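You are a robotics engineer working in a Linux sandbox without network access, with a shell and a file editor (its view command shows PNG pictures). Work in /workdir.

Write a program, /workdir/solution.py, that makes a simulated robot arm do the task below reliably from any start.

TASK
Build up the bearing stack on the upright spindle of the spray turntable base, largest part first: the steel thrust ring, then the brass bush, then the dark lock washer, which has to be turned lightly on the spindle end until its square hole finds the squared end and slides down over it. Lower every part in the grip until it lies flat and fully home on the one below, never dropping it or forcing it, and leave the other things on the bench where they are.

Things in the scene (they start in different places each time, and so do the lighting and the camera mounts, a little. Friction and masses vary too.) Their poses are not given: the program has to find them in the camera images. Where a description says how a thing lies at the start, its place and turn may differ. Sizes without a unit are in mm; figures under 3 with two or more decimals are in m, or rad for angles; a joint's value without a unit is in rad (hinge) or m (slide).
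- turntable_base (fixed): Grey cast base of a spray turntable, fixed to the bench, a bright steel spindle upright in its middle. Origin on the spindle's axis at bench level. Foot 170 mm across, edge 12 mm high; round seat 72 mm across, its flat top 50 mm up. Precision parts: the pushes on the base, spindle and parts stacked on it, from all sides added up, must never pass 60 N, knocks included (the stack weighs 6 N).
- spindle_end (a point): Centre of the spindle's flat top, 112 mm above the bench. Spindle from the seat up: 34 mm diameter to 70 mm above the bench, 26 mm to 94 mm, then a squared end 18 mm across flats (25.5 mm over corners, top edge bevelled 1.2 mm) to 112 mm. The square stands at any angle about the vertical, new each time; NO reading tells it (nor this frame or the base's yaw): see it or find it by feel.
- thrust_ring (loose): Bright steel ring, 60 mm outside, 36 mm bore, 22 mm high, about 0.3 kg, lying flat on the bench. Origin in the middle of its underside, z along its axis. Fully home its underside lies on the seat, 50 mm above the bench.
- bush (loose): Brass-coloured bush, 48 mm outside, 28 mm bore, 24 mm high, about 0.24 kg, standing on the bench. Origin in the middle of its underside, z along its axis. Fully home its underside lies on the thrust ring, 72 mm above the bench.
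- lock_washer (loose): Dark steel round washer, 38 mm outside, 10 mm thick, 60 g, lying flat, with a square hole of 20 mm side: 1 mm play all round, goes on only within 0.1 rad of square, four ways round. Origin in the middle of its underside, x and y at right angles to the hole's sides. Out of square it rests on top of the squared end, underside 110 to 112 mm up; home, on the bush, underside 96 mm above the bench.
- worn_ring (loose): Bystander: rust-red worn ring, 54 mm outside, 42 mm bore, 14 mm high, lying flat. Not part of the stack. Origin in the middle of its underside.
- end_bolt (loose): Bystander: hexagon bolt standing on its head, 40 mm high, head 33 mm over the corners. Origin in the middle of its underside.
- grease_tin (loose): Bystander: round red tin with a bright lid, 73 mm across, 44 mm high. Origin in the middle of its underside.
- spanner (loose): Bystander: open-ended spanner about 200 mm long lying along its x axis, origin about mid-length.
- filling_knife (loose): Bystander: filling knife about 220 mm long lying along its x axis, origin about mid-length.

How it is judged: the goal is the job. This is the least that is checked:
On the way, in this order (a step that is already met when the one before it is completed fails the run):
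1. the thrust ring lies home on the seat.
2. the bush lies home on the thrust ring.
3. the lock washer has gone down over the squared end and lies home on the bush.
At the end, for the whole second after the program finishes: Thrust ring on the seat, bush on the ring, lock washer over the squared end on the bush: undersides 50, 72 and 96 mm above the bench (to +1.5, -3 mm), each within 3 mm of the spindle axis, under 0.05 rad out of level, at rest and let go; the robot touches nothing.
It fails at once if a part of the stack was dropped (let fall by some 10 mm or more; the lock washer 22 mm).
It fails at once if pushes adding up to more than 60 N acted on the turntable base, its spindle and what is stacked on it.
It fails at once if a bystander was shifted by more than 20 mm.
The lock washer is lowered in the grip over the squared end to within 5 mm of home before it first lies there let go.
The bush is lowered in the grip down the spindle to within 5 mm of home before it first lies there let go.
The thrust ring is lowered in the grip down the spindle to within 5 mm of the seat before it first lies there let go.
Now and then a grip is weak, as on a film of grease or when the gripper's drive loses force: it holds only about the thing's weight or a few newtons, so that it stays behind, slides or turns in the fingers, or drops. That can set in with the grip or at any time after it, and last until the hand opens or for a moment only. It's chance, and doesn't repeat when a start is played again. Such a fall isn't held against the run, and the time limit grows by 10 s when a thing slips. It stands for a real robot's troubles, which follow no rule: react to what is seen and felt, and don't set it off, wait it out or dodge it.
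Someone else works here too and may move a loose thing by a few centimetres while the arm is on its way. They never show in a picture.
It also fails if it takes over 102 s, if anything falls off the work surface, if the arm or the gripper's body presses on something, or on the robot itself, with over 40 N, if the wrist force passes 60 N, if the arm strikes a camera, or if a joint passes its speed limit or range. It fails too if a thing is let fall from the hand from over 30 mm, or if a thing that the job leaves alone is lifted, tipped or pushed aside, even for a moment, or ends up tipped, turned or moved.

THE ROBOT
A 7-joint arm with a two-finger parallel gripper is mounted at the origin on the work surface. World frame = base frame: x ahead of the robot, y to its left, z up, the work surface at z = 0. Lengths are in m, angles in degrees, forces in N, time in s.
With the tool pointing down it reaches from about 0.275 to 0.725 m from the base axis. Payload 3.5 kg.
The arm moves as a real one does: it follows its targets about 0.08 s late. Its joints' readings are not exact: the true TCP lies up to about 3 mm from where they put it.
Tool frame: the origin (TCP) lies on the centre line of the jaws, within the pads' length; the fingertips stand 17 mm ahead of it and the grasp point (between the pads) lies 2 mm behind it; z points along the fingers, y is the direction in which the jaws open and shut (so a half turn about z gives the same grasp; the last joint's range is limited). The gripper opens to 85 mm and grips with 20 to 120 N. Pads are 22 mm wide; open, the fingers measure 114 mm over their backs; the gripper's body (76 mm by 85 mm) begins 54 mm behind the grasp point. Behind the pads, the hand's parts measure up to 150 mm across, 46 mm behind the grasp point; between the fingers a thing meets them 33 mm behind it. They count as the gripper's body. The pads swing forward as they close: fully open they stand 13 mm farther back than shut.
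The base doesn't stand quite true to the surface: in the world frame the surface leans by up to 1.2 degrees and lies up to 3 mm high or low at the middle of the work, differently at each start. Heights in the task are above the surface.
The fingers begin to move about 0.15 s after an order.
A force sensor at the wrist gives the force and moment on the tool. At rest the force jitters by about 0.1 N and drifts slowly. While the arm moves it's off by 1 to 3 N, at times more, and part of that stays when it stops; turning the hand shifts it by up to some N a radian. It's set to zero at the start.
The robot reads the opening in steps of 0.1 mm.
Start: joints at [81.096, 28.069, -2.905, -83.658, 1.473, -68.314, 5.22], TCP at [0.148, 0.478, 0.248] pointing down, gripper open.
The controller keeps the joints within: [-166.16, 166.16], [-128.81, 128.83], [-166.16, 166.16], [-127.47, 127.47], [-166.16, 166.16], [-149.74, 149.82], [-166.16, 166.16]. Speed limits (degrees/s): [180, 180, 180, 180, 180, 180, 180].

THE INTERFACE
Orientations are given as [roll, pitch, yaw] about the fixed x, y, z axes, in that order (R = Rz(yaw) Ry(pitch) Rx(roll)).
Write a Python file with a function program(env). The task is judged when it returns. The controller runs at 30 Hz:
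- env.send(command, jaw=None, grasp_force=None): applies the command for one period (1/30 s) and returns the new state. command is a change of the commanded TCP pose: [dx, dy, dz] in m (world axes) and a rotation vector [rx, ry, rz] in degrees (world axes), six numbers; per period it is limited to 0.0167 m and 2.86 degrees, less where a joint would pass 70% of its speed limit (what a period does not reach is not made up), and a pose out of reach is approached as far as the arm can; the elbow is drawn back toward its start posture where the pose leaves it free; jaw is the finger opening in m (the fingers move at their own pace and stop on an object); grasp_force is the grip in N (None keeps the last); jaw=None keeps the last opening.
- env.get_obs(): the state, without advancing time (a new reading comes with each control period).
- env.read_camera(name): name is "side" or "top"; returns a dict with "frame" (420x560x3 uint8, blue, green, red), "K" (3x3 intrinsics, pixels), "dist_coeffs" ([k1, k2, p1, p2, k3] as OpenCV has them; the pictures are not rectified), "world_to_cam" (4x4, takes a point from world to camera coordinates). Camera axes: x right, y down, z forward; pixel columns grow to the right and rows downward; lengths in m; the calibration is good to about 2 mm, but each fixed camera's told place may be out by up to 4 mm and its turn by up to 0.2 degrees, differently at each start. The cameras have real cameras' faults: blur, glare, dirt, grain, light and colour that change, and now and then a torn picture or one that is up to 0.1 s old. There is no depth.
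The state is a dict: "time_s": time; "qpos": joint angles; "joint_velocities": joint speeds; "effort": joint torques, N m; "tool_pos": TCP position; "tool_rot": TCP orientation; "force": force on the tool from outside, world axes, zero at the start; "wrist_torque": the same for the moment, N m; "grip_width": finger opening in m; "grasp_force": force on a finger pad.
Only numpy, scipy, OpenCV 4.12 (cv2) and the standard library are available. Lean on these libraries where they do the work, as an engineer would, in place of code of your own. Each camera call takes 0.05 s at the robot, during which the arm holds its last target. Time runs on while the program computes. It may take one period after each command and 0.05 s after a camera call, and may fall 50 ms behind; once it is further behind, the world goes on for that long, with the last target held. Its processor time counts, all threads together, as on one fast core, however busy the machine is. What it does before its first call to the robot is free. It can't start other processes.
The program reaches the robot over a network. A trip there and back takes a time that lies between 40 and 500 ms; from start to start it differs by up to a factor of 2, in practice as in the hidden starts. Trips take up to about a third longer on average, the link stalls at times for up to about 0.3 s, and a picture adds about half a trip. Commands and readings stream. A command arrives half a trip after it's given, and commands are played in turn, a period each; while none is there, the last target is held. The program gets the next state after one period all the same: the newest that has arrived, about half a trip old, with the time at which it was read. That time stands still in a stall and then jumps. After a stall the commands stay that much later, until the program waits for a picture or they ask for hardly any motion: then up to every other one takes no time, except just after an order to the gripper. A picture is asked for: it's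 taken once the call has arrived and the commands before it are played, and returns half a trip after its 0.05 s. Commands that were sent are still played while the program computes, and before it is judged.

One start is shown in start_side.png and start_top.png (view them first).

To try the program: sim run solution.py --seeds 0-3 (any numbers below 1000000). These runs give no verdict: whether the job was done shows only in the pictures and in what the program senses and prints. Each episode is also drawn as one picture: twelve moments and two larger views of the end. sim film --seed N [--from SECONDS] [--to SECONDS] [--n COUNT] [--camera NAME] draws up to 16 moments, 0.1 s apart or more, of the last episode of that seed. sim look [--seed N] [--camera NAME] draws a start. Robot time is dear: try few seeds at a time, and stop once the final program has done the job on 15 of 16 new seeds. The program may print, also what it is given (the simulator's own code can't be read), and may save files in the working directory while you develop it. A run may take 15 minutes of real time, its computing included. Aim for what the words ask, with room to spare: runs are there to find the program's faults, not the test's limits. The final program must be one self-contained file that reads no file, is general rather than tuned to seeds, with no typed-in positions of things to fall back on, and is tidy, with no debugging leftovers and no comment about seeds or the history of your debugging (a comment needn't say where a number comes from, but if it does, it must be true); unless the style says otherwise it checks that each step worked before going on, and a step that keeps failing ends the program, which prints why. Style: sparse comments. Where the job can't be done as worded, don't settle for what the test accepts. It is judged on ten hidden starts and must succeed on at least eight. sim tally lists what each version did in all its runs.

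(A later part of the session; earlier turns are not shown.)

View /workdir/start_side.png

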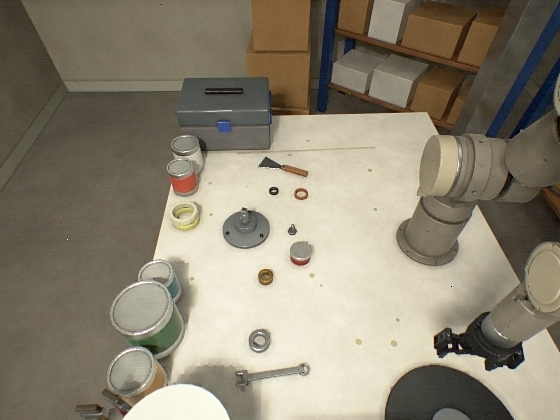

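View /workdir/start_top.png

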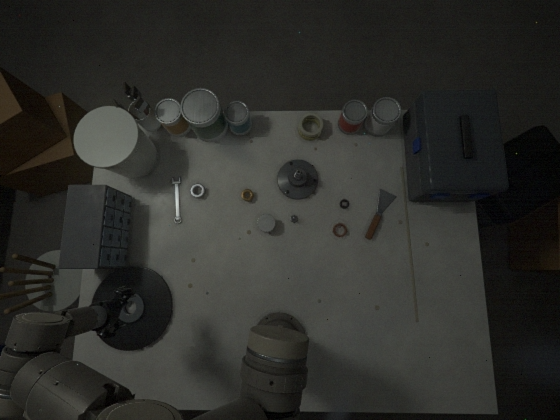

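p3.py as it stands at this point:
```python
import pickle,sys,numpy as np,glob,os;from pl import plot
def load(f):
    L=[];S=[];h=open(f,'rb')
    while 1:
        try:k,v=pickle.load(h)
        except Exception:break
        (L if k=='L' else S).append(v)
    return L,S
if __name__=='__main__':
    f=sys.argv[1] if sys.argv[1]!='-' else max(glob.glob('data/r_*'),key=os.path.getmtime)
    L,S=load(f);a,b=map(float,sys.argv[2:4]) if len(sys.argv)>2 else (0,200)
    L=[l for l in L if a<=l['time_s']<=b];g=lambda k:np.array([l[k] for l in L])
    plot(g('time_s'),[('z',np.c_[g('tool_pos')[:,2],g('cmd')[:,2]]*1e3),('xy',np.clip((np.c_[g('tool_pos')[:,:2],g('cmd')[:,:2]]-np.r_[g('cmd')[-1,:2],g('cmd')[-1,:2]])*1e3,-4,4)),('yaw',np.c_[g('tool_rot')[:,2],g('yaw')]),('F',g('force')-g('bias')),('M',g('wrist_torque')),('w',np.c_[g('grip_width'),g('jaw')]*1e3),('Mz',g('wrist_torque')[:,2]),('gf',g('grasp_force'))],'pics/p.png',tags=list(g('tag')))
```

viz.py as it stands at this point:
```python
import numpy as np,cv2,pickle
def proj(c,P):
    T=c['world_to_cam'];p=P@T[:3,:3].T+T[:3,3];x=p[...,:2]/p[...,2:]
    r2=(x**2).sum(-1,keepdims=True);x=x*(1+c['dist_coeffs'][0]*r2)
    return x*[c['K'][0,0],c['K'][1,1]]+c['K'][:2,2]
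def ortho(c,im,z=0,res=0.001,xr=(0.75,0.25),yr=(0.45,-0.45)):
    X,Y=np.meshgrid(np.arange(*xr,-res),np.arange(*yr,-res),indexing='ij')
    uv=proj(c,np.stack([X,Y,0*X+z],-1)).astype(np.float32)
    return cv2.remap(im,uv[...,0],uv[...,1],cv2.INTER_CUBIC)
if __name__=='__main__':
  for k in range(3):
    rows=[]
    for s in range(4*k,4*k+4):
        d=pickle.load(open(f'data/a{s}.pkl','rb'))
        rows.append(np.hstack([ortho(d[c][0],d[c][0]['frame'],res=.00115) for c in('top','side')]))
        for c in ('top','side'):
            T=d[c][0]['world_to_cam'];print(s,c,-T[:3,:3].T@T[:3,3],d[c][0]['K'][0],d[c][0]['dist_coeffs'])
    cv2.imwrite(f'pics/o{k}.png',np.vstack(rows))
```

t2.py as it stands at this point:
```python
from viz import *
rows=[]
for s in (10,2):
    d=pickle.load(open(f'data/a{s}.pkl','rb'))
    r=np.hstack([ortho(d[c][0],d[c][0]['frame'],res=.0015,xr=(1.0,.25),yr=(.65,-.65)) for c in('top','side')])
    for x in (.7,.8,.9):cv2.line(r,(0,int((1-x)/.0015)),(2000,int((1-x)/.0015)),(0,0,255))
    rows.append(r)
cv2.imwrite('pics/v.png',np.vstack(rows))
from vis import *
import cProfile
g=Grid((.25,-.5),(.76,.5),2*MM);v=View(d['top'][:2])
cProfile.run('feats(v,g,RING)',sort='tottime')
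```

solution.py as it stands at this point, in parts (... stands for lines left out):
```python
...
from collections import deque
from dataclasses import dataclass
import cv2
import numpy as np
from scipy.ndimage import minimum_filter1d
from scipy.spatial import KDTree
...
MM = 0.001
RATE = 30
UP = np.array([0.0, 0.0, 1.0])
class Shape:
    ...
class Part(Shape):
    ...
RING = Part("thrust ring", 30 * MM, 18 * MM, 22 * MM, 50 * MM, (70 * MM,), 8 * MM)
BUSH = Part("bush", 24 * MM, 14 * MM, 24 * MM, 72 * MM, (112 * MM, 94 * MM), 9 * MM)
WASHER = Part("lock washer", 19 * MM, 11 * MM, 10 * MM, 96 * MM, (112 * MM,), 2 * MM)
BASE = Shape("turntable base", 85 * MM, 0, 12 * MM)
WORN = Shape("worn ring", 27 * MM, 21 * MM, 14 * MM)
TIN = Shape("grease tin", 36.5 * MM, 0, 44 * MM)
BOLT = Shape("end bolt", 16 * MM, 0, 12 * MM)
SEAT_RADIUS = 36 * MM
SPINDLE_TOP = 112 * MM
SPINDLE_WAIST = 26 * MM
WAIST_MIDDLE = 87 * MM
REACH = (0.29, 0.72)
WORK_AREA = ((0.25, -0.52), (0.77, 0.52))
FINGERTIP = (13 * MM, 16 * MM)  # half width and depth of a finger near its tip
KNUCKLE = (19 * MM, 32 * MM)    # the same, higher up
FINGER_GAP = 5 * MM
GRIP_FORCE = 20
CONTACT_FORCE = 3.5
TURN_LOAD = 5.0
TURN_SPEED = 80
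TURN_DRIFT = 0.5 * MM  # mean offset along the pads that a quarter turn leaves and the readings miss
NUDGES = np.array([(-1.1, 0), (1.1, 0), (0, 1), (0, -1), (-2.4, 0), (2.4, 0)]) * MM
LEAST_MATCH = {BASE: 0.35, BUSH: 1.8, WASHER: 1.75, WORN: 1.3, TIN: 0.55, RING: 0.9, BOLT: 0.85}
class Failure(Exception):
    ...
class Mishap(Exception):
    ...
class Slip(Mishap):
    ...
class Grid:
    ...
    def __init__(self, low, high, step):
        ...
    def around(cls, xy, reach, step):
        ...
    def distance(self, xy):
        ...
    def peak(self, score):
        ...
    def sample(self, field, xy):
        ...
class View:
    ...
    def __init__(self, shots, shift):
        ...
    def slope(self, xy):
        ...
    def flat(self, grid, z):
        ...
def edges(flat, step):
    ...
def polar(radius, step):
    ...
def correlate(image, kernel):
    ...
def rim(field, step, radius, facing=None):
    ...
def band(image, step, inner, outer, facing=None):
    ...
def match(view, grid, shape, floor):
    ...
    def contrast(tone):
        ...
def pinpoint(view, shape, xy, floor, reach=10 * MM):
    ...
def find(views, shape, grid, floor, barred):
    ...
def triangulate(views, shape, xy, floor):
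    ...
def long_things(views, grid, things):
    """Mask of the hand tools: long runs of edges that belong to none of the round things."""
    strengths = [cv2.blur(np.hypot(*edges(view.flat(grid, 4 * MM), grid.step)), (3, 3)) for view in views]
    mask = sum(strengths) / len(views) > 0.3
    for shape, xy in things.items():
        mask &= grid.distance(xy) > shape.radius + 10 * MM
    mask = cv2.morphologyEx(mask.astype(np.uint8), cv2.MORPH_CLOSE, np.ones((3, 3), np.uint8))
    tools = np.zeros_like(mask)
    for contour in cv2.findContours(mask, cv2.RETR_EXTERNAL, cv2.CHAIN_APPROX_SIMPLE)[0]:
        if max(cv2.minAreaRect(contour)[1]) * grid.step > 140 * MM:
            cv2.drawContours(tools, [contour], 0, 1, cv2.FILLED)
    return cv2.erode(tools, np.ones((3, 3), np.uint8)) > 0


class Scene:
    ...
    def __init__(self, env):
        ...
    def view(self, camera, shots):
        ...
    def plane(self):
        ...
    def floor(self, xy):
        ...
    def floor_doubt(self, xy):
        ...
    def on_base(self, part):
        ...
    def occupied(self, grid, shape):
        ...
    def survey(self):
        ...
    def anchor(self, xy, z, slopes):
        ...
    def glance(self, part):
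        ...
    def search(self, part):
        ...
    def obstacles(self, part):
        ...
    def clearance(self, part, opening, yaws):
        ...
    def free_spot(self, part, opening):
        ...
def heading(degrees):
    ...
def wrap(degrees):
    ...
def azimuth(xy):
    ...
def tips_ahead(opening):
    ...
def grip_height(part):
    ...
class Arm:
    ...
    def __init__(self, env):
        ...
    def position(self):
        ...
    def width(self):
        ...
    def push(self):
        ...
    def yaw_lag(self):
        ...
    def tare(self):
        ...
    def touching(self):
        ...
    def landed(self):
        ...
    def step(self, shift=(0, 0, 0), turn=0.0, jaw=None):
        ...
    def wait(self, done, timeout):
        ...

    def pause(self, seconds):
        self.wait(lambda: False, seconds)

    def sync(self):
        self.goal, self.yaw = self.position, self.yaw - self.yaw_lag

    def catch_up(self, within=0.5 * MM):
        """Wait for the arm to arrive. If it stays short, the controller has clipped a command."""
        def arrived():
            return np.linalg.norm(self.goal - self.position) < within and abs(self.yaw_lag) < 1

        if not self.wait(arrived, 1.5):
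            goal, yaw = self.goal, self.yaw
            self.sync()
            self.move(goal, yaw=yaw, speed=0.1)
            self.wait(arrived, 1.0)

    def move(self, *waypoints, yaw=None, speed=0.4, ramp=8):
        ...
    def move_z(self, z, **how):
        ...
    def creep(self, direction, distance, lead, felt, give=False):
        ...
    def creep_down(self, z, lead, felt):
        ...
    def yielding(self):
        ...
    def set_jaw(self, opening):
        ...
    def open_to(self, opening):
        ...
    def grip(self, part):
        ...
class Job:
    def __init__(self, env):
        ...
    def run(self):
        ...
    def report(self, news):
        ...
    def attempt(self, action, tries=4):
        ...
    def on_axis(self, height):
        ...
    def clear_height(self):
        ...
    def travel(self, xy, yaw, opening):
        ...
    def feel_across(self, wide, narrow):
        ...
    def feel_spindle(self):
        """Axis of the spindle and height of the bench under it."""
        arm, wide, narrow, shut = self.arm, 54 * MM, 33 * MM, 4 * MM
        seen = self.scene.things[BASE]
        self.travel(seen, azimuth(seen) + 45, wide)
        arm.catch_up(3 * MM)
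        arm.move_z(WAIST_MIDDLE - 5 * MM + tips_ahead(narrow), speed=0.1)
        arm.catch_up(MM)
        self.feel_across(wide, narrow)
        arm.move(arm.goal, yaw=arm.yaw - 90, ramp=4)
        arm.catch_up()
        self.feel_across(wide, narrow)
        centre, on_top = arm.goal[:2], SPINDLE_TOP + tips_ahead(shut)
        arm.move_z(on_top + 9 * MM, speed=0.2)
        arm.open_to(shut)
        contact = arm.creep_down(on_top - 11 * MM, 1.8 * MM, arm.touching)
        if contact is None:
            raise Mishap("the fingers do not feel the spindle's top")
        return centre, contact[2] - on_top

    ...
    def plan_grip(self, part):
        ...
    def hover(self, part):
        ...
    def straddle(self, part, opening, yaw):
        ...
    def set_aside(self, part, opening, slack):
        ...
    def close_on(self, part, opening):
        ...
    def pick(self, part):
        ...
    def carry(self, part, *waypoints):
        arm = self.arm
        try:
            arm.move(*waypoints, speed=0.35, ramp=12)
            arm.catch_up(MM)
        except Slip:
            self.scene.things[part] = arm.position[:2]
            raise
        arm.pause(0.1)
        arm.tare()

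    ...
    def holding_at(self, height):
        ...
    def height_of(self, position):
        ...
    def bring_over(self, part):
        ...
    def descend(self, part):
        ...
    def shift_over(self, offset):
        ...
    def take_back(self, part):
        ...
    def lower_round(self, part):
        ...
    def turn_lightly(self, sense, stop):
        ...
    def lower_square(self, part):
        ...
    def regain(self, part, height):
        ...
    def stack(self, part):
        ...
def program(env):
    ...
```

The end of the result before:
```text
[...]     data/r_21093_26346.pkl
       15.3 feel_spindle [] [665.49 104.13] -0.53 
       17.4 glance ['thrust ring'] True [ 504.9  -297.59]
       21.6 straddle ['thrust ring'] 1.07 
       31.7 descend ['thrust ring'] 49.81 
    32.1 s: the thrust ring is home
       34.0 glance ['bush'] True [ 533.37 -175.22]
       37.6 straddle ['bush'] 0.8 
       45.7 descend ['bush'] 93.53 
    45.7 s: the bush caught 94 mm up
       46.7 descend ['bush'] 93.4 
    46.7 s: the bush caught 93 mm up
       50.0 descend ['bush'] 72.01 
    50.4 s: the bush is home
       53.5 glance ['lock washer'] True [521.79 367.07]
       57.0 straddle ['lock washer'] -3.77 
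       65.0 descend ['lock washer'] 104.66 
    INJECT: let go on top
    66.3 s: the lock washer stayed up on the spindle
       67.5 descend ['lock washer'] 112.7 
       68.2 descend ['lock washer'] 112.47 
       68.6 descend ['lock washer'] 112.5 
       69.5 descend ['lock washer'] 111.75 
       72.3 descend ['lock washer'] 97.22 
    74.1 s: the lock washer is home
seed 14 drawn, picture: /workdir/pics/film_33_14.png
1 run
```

```bash
cd /workdir; python3 p3.py data/r_21093_26346.pkl 61.5 66; python3 - <<'E'
from p3 import *
import cv2
from viz import proj
ims=[]
for f in sorted(glob.glob('data/r_19[689]*')+glob.glob('data/r_2*')):
    L,S=load(f);c=S[-1][2];u,v=proj(c,L[-1]['cmd']*[1,1,0]+[0,0,.08]).astype(int)
    ims.append(cv2.resize(c['frame'][v-30:v+30,u-25:u+25],None,fx=6,fy=6,interpolation=cv2.INTER_CUBIC))
cv2.imwrite('pics/v.png',np.vstack([np.hstack(ims[:6]),np.hstack(ims[6:12])]))
E
```

View /workdir/pics/p.png

View /workdir/pics/v.png

```text
Traceback (most recent call last):
  File "/workdir/p3.py", line 13, in <module>
    plot(g('time_s'),[('z',np.c_[g('tool_pos')[:,2],g('cmd')[:,2]]*1e3),('xy',np.clip((np.c_[g('tool_pos')[:,:2],g('cmd')[:,:2]]-np.r_[g('cmd')[-1,:2],g('cmd')[-1,:2]])*1e3,-4,4)),('yaw',np.c_[g('tool_rot')[:,2],g('yaw')]),('F',g('force')-g('bias')),('M',g('wrist_torque')),('w',np.c_[g('grip_width'),g('jaw')]*1e3),('Mz',g('wrist_torque')[:,2]),('gf',g('grasp_force'))],'pics/p.png',tags=list(g('tag')))
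                                                                                                                                                                                                                                    ~~~~~~~~~~^~~~~~~~~~
ValueError: operands could not be broadcast together with shapes (135,3) (135,4)
```

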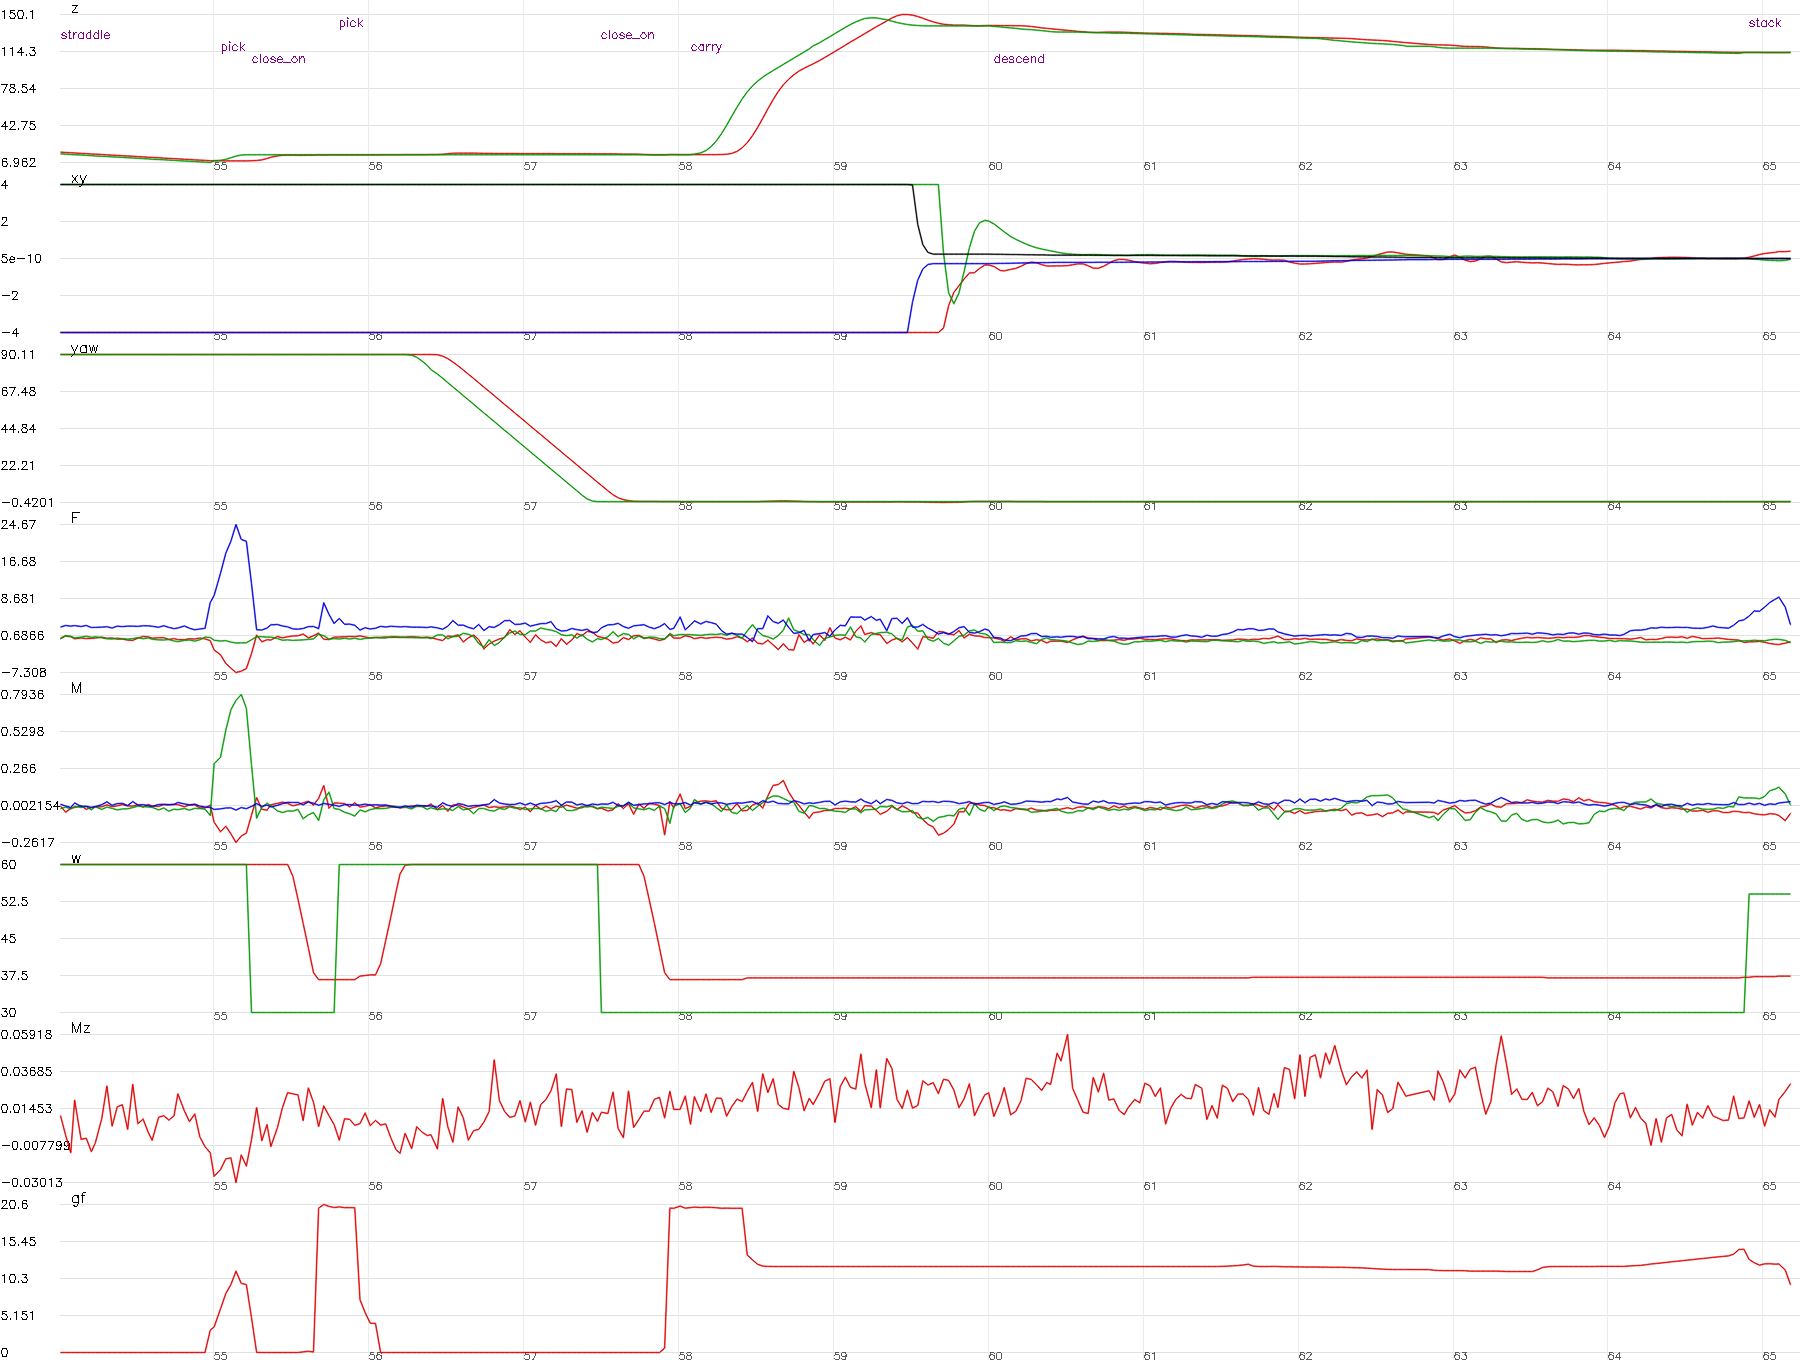

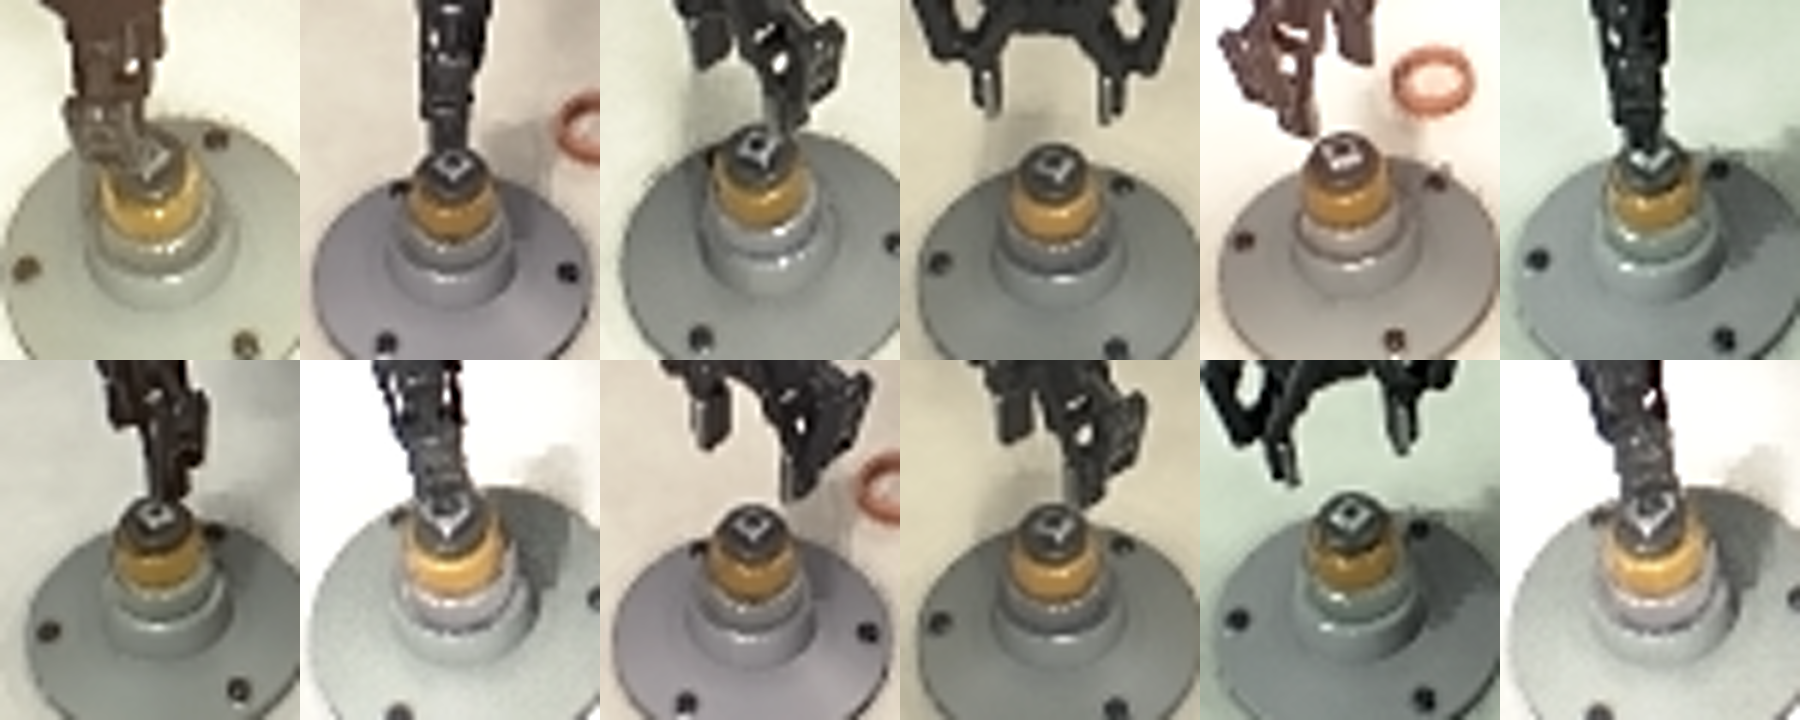

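```bash
cd /workdir; sed -i "s/g('force')-g('bias')/g('force')-g('bias')[:,:3]/" p3.py; python3 p3.py data/r_21093_26346.pkl 61.5 66
```

View /workdir/pics/p.png

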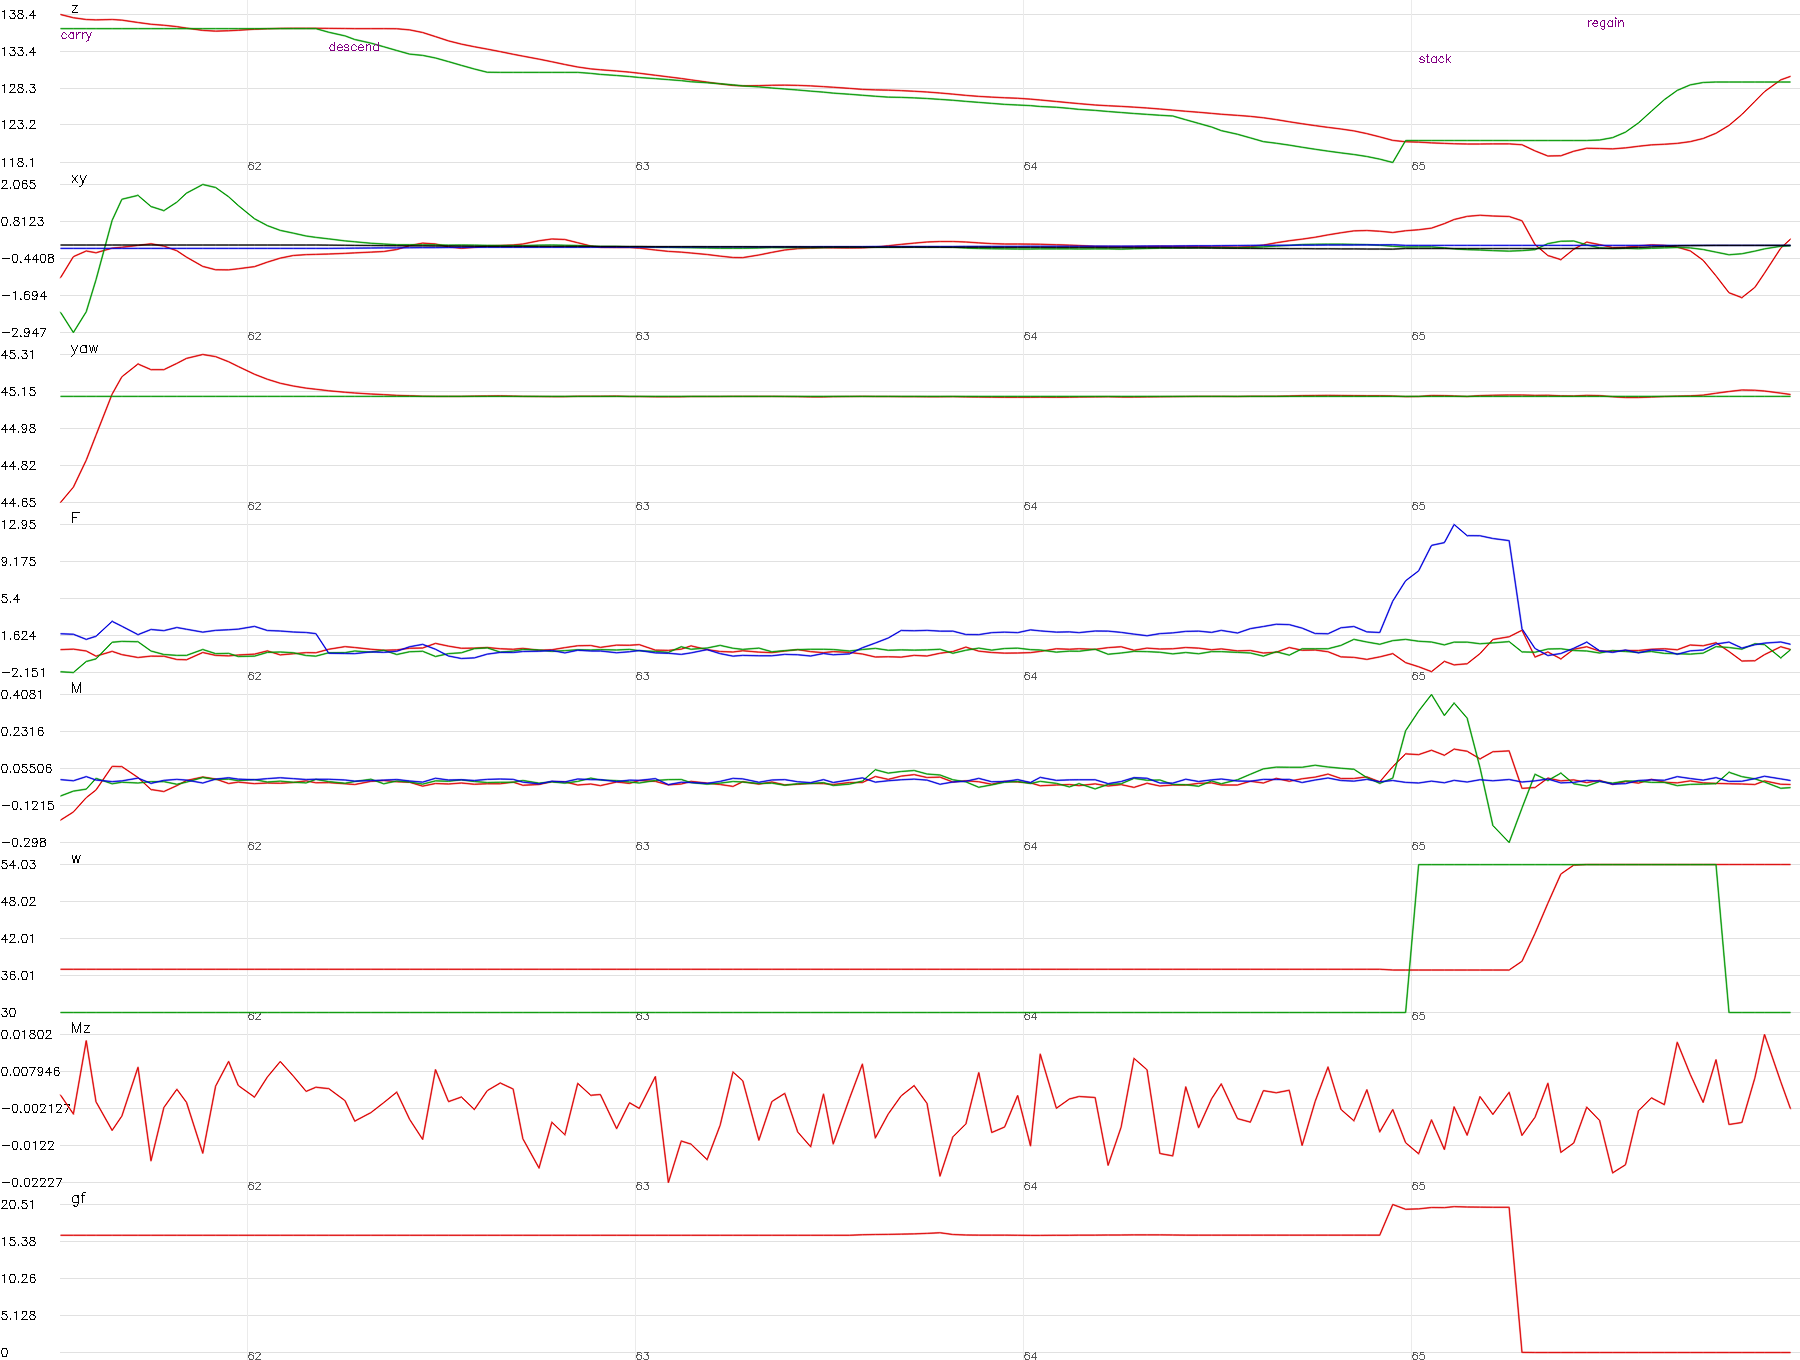

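```bash
cd /workdir; python3 - <<'E'
s=open('solution.py').read()
def R(a,b):
    global s
    assert s.count(a)==1,(a,s.count(a));s=s.replace(a,b)
R("def catch_up(self, within=0.5 * MM)","def catch_up(self, within=MM)")
s=s.replace("catch_up(MM)","catch_up()")
R('''            seated = height is not None and abs(height - part.home) < HOME_TOLERANCE
''','''            seated = height is not None and -HOME_TOLERANCE / 2 < height - part.home < HOME_TOLERANCE
''')
R("cv2.MORPH_CLOSE, np.ones((3, 3), np.uint8))","cv2.MORPH_CLOSE, np.ones((3, 3), np.uint8))")
R('''    tools = np.zeros_like(mask)
    for contour in cv2.findContours(mask, cv2.RETR_EXTERNAL, cv2.CHAIN_APPROX_SIMPLE)[0]:
        if max(cv2.minAreaRect(contour)[1]) * grid.step > 140 * MM:
            cv2.drawContours(tools, [contour], 0, 1, cv2.FILLED)
''','''    tools = np.zeros_like(mask)
    for contour in cv2.findContours(mask, cv2.RETR_EXTERNAL, cv2.CHAIN_APPROX_SIMPLE)[0]:
        if max(cv2.minAreaRect(contour)[1]) * grid.step > 170 * MM:
            cv2.drawContours(tools, [contour], 0, 1, cv2.FILLED)
    tools = cv2.morphologyEx(tools, cv2.MORPH_CLOSE, np.ones((7, 7), np.uint8))
''')
R("mask = sum(strengths) / len(views) > 0.3","mask = (np.mean(strengths, axis=0) > 0.3) | (np.max(strengths, axis=0) > 0.55)")
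open('solution.py','w').write(s)
E
cat > t4.py <<'E'
import solution as m
from solution import *
from p3 import *
class Env:
    def __init__(s,sh):s.sh=list(sh)
    def read_camera(s,c):return s.sh.pop(0)
sets=[[d[c][i] for c in('top','side') for i in(0,1)] for d in(pickle.load(open(f'data/a{s}.pkl','rb')) for s in range(12))]
fs=sys.argv[1:] or sorted(glob.glob('data/r_19[89][59]*'))
sets=(sets if len(sys.argv)<2 else [])+[[s[2] for s in load(f)[1][:4]] for f in fs]
_f=m.find;sc=[]
def ff(*a):r=_f(*a);sc.append(round(r[1],2));return r
m.find=ff;ims=[];g=Grid(*WORK_AREA,2.5*MM)
for sh in sets:
    S=Scene(Env(sh));sc.clear();S.survey();print(sc)
    im=np.exp(View(sh[:2],S.shifts['top']).flat(g,.004));im=np.clip(im*170/np.median(im),0,255).astype(np.uint8)
    c=np.round((S.tools-g.low)/g.step).astype(int);im[c[:,1],c[:,0],2]=255;im[c[:,1],c[:,0],0]=0
    for s,p in S.things.items():cv2.circle(im,np.int32((p-g.low)/g.step*16),int(s.radius/g.step*16),(0,255,0),1,cv2.LINE_AA,4)
    ims.append(im.transpose(1,0,2)[::-1,::-1])
ims+=[0*im]*(-len(ims)%3)
cv2.imwrite('pics/v.png',cv2.resize(np.vstack([np.hstack(ims[i:i+3]) for i in range(0,len(ims),3)]),None,fx=1.3,fy=1.3))
E
python3 t4.py
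```

View /workdir/pics/v.png

```text
[0.49, 2.54, 2.29, 1.73, 0.94, 1.45, 1.24]
[0.7, 2.52, 2.34, 2.13, 0.96, 1.46, 0.7]
[0.66, 2.51, 2.48, 2.16, 1.07, 1.42, 1.34]
[0.64, 2.52, 2.44, 2.02, 0.97, 1.48, 1.29]
[0.62, 2.57, 2.41, 2.09, 0.86, 1.42, 1.36]
[0.65, 2.5, 2.35, 2.1, 0.97, 1.28, 1.44]
[0.69, 2.48, 2.48, 2.04, 0.93, 1.42, 1.37]
[0.63, 2.49, 2.43, 2.0, 0.95, 1.31, 1.27]
[0.74, 2.53, 2.43, 2.17, 0.98, 1.47, 1.04]
[0.65, 2.39, 2.4, 2.17, 0.89, 1.36, 1.0]
[0.68, 2.55, 2.42, 2.17, 0.98, 1.37, 1.37]
[0.62, 2.38, 2.34, 2.15, 0.87, 1.2, 1.09]
[0.58, 2.46, 2.35, 1.98, 0.87, 1.53, 1.12]
[0.66, 2.45, 2.46, 2.29, 0.93, 1.61, 1.33]
[0.67, 2.52, 2.47, 2.24, 1.08, 1.41, 1.26]
```

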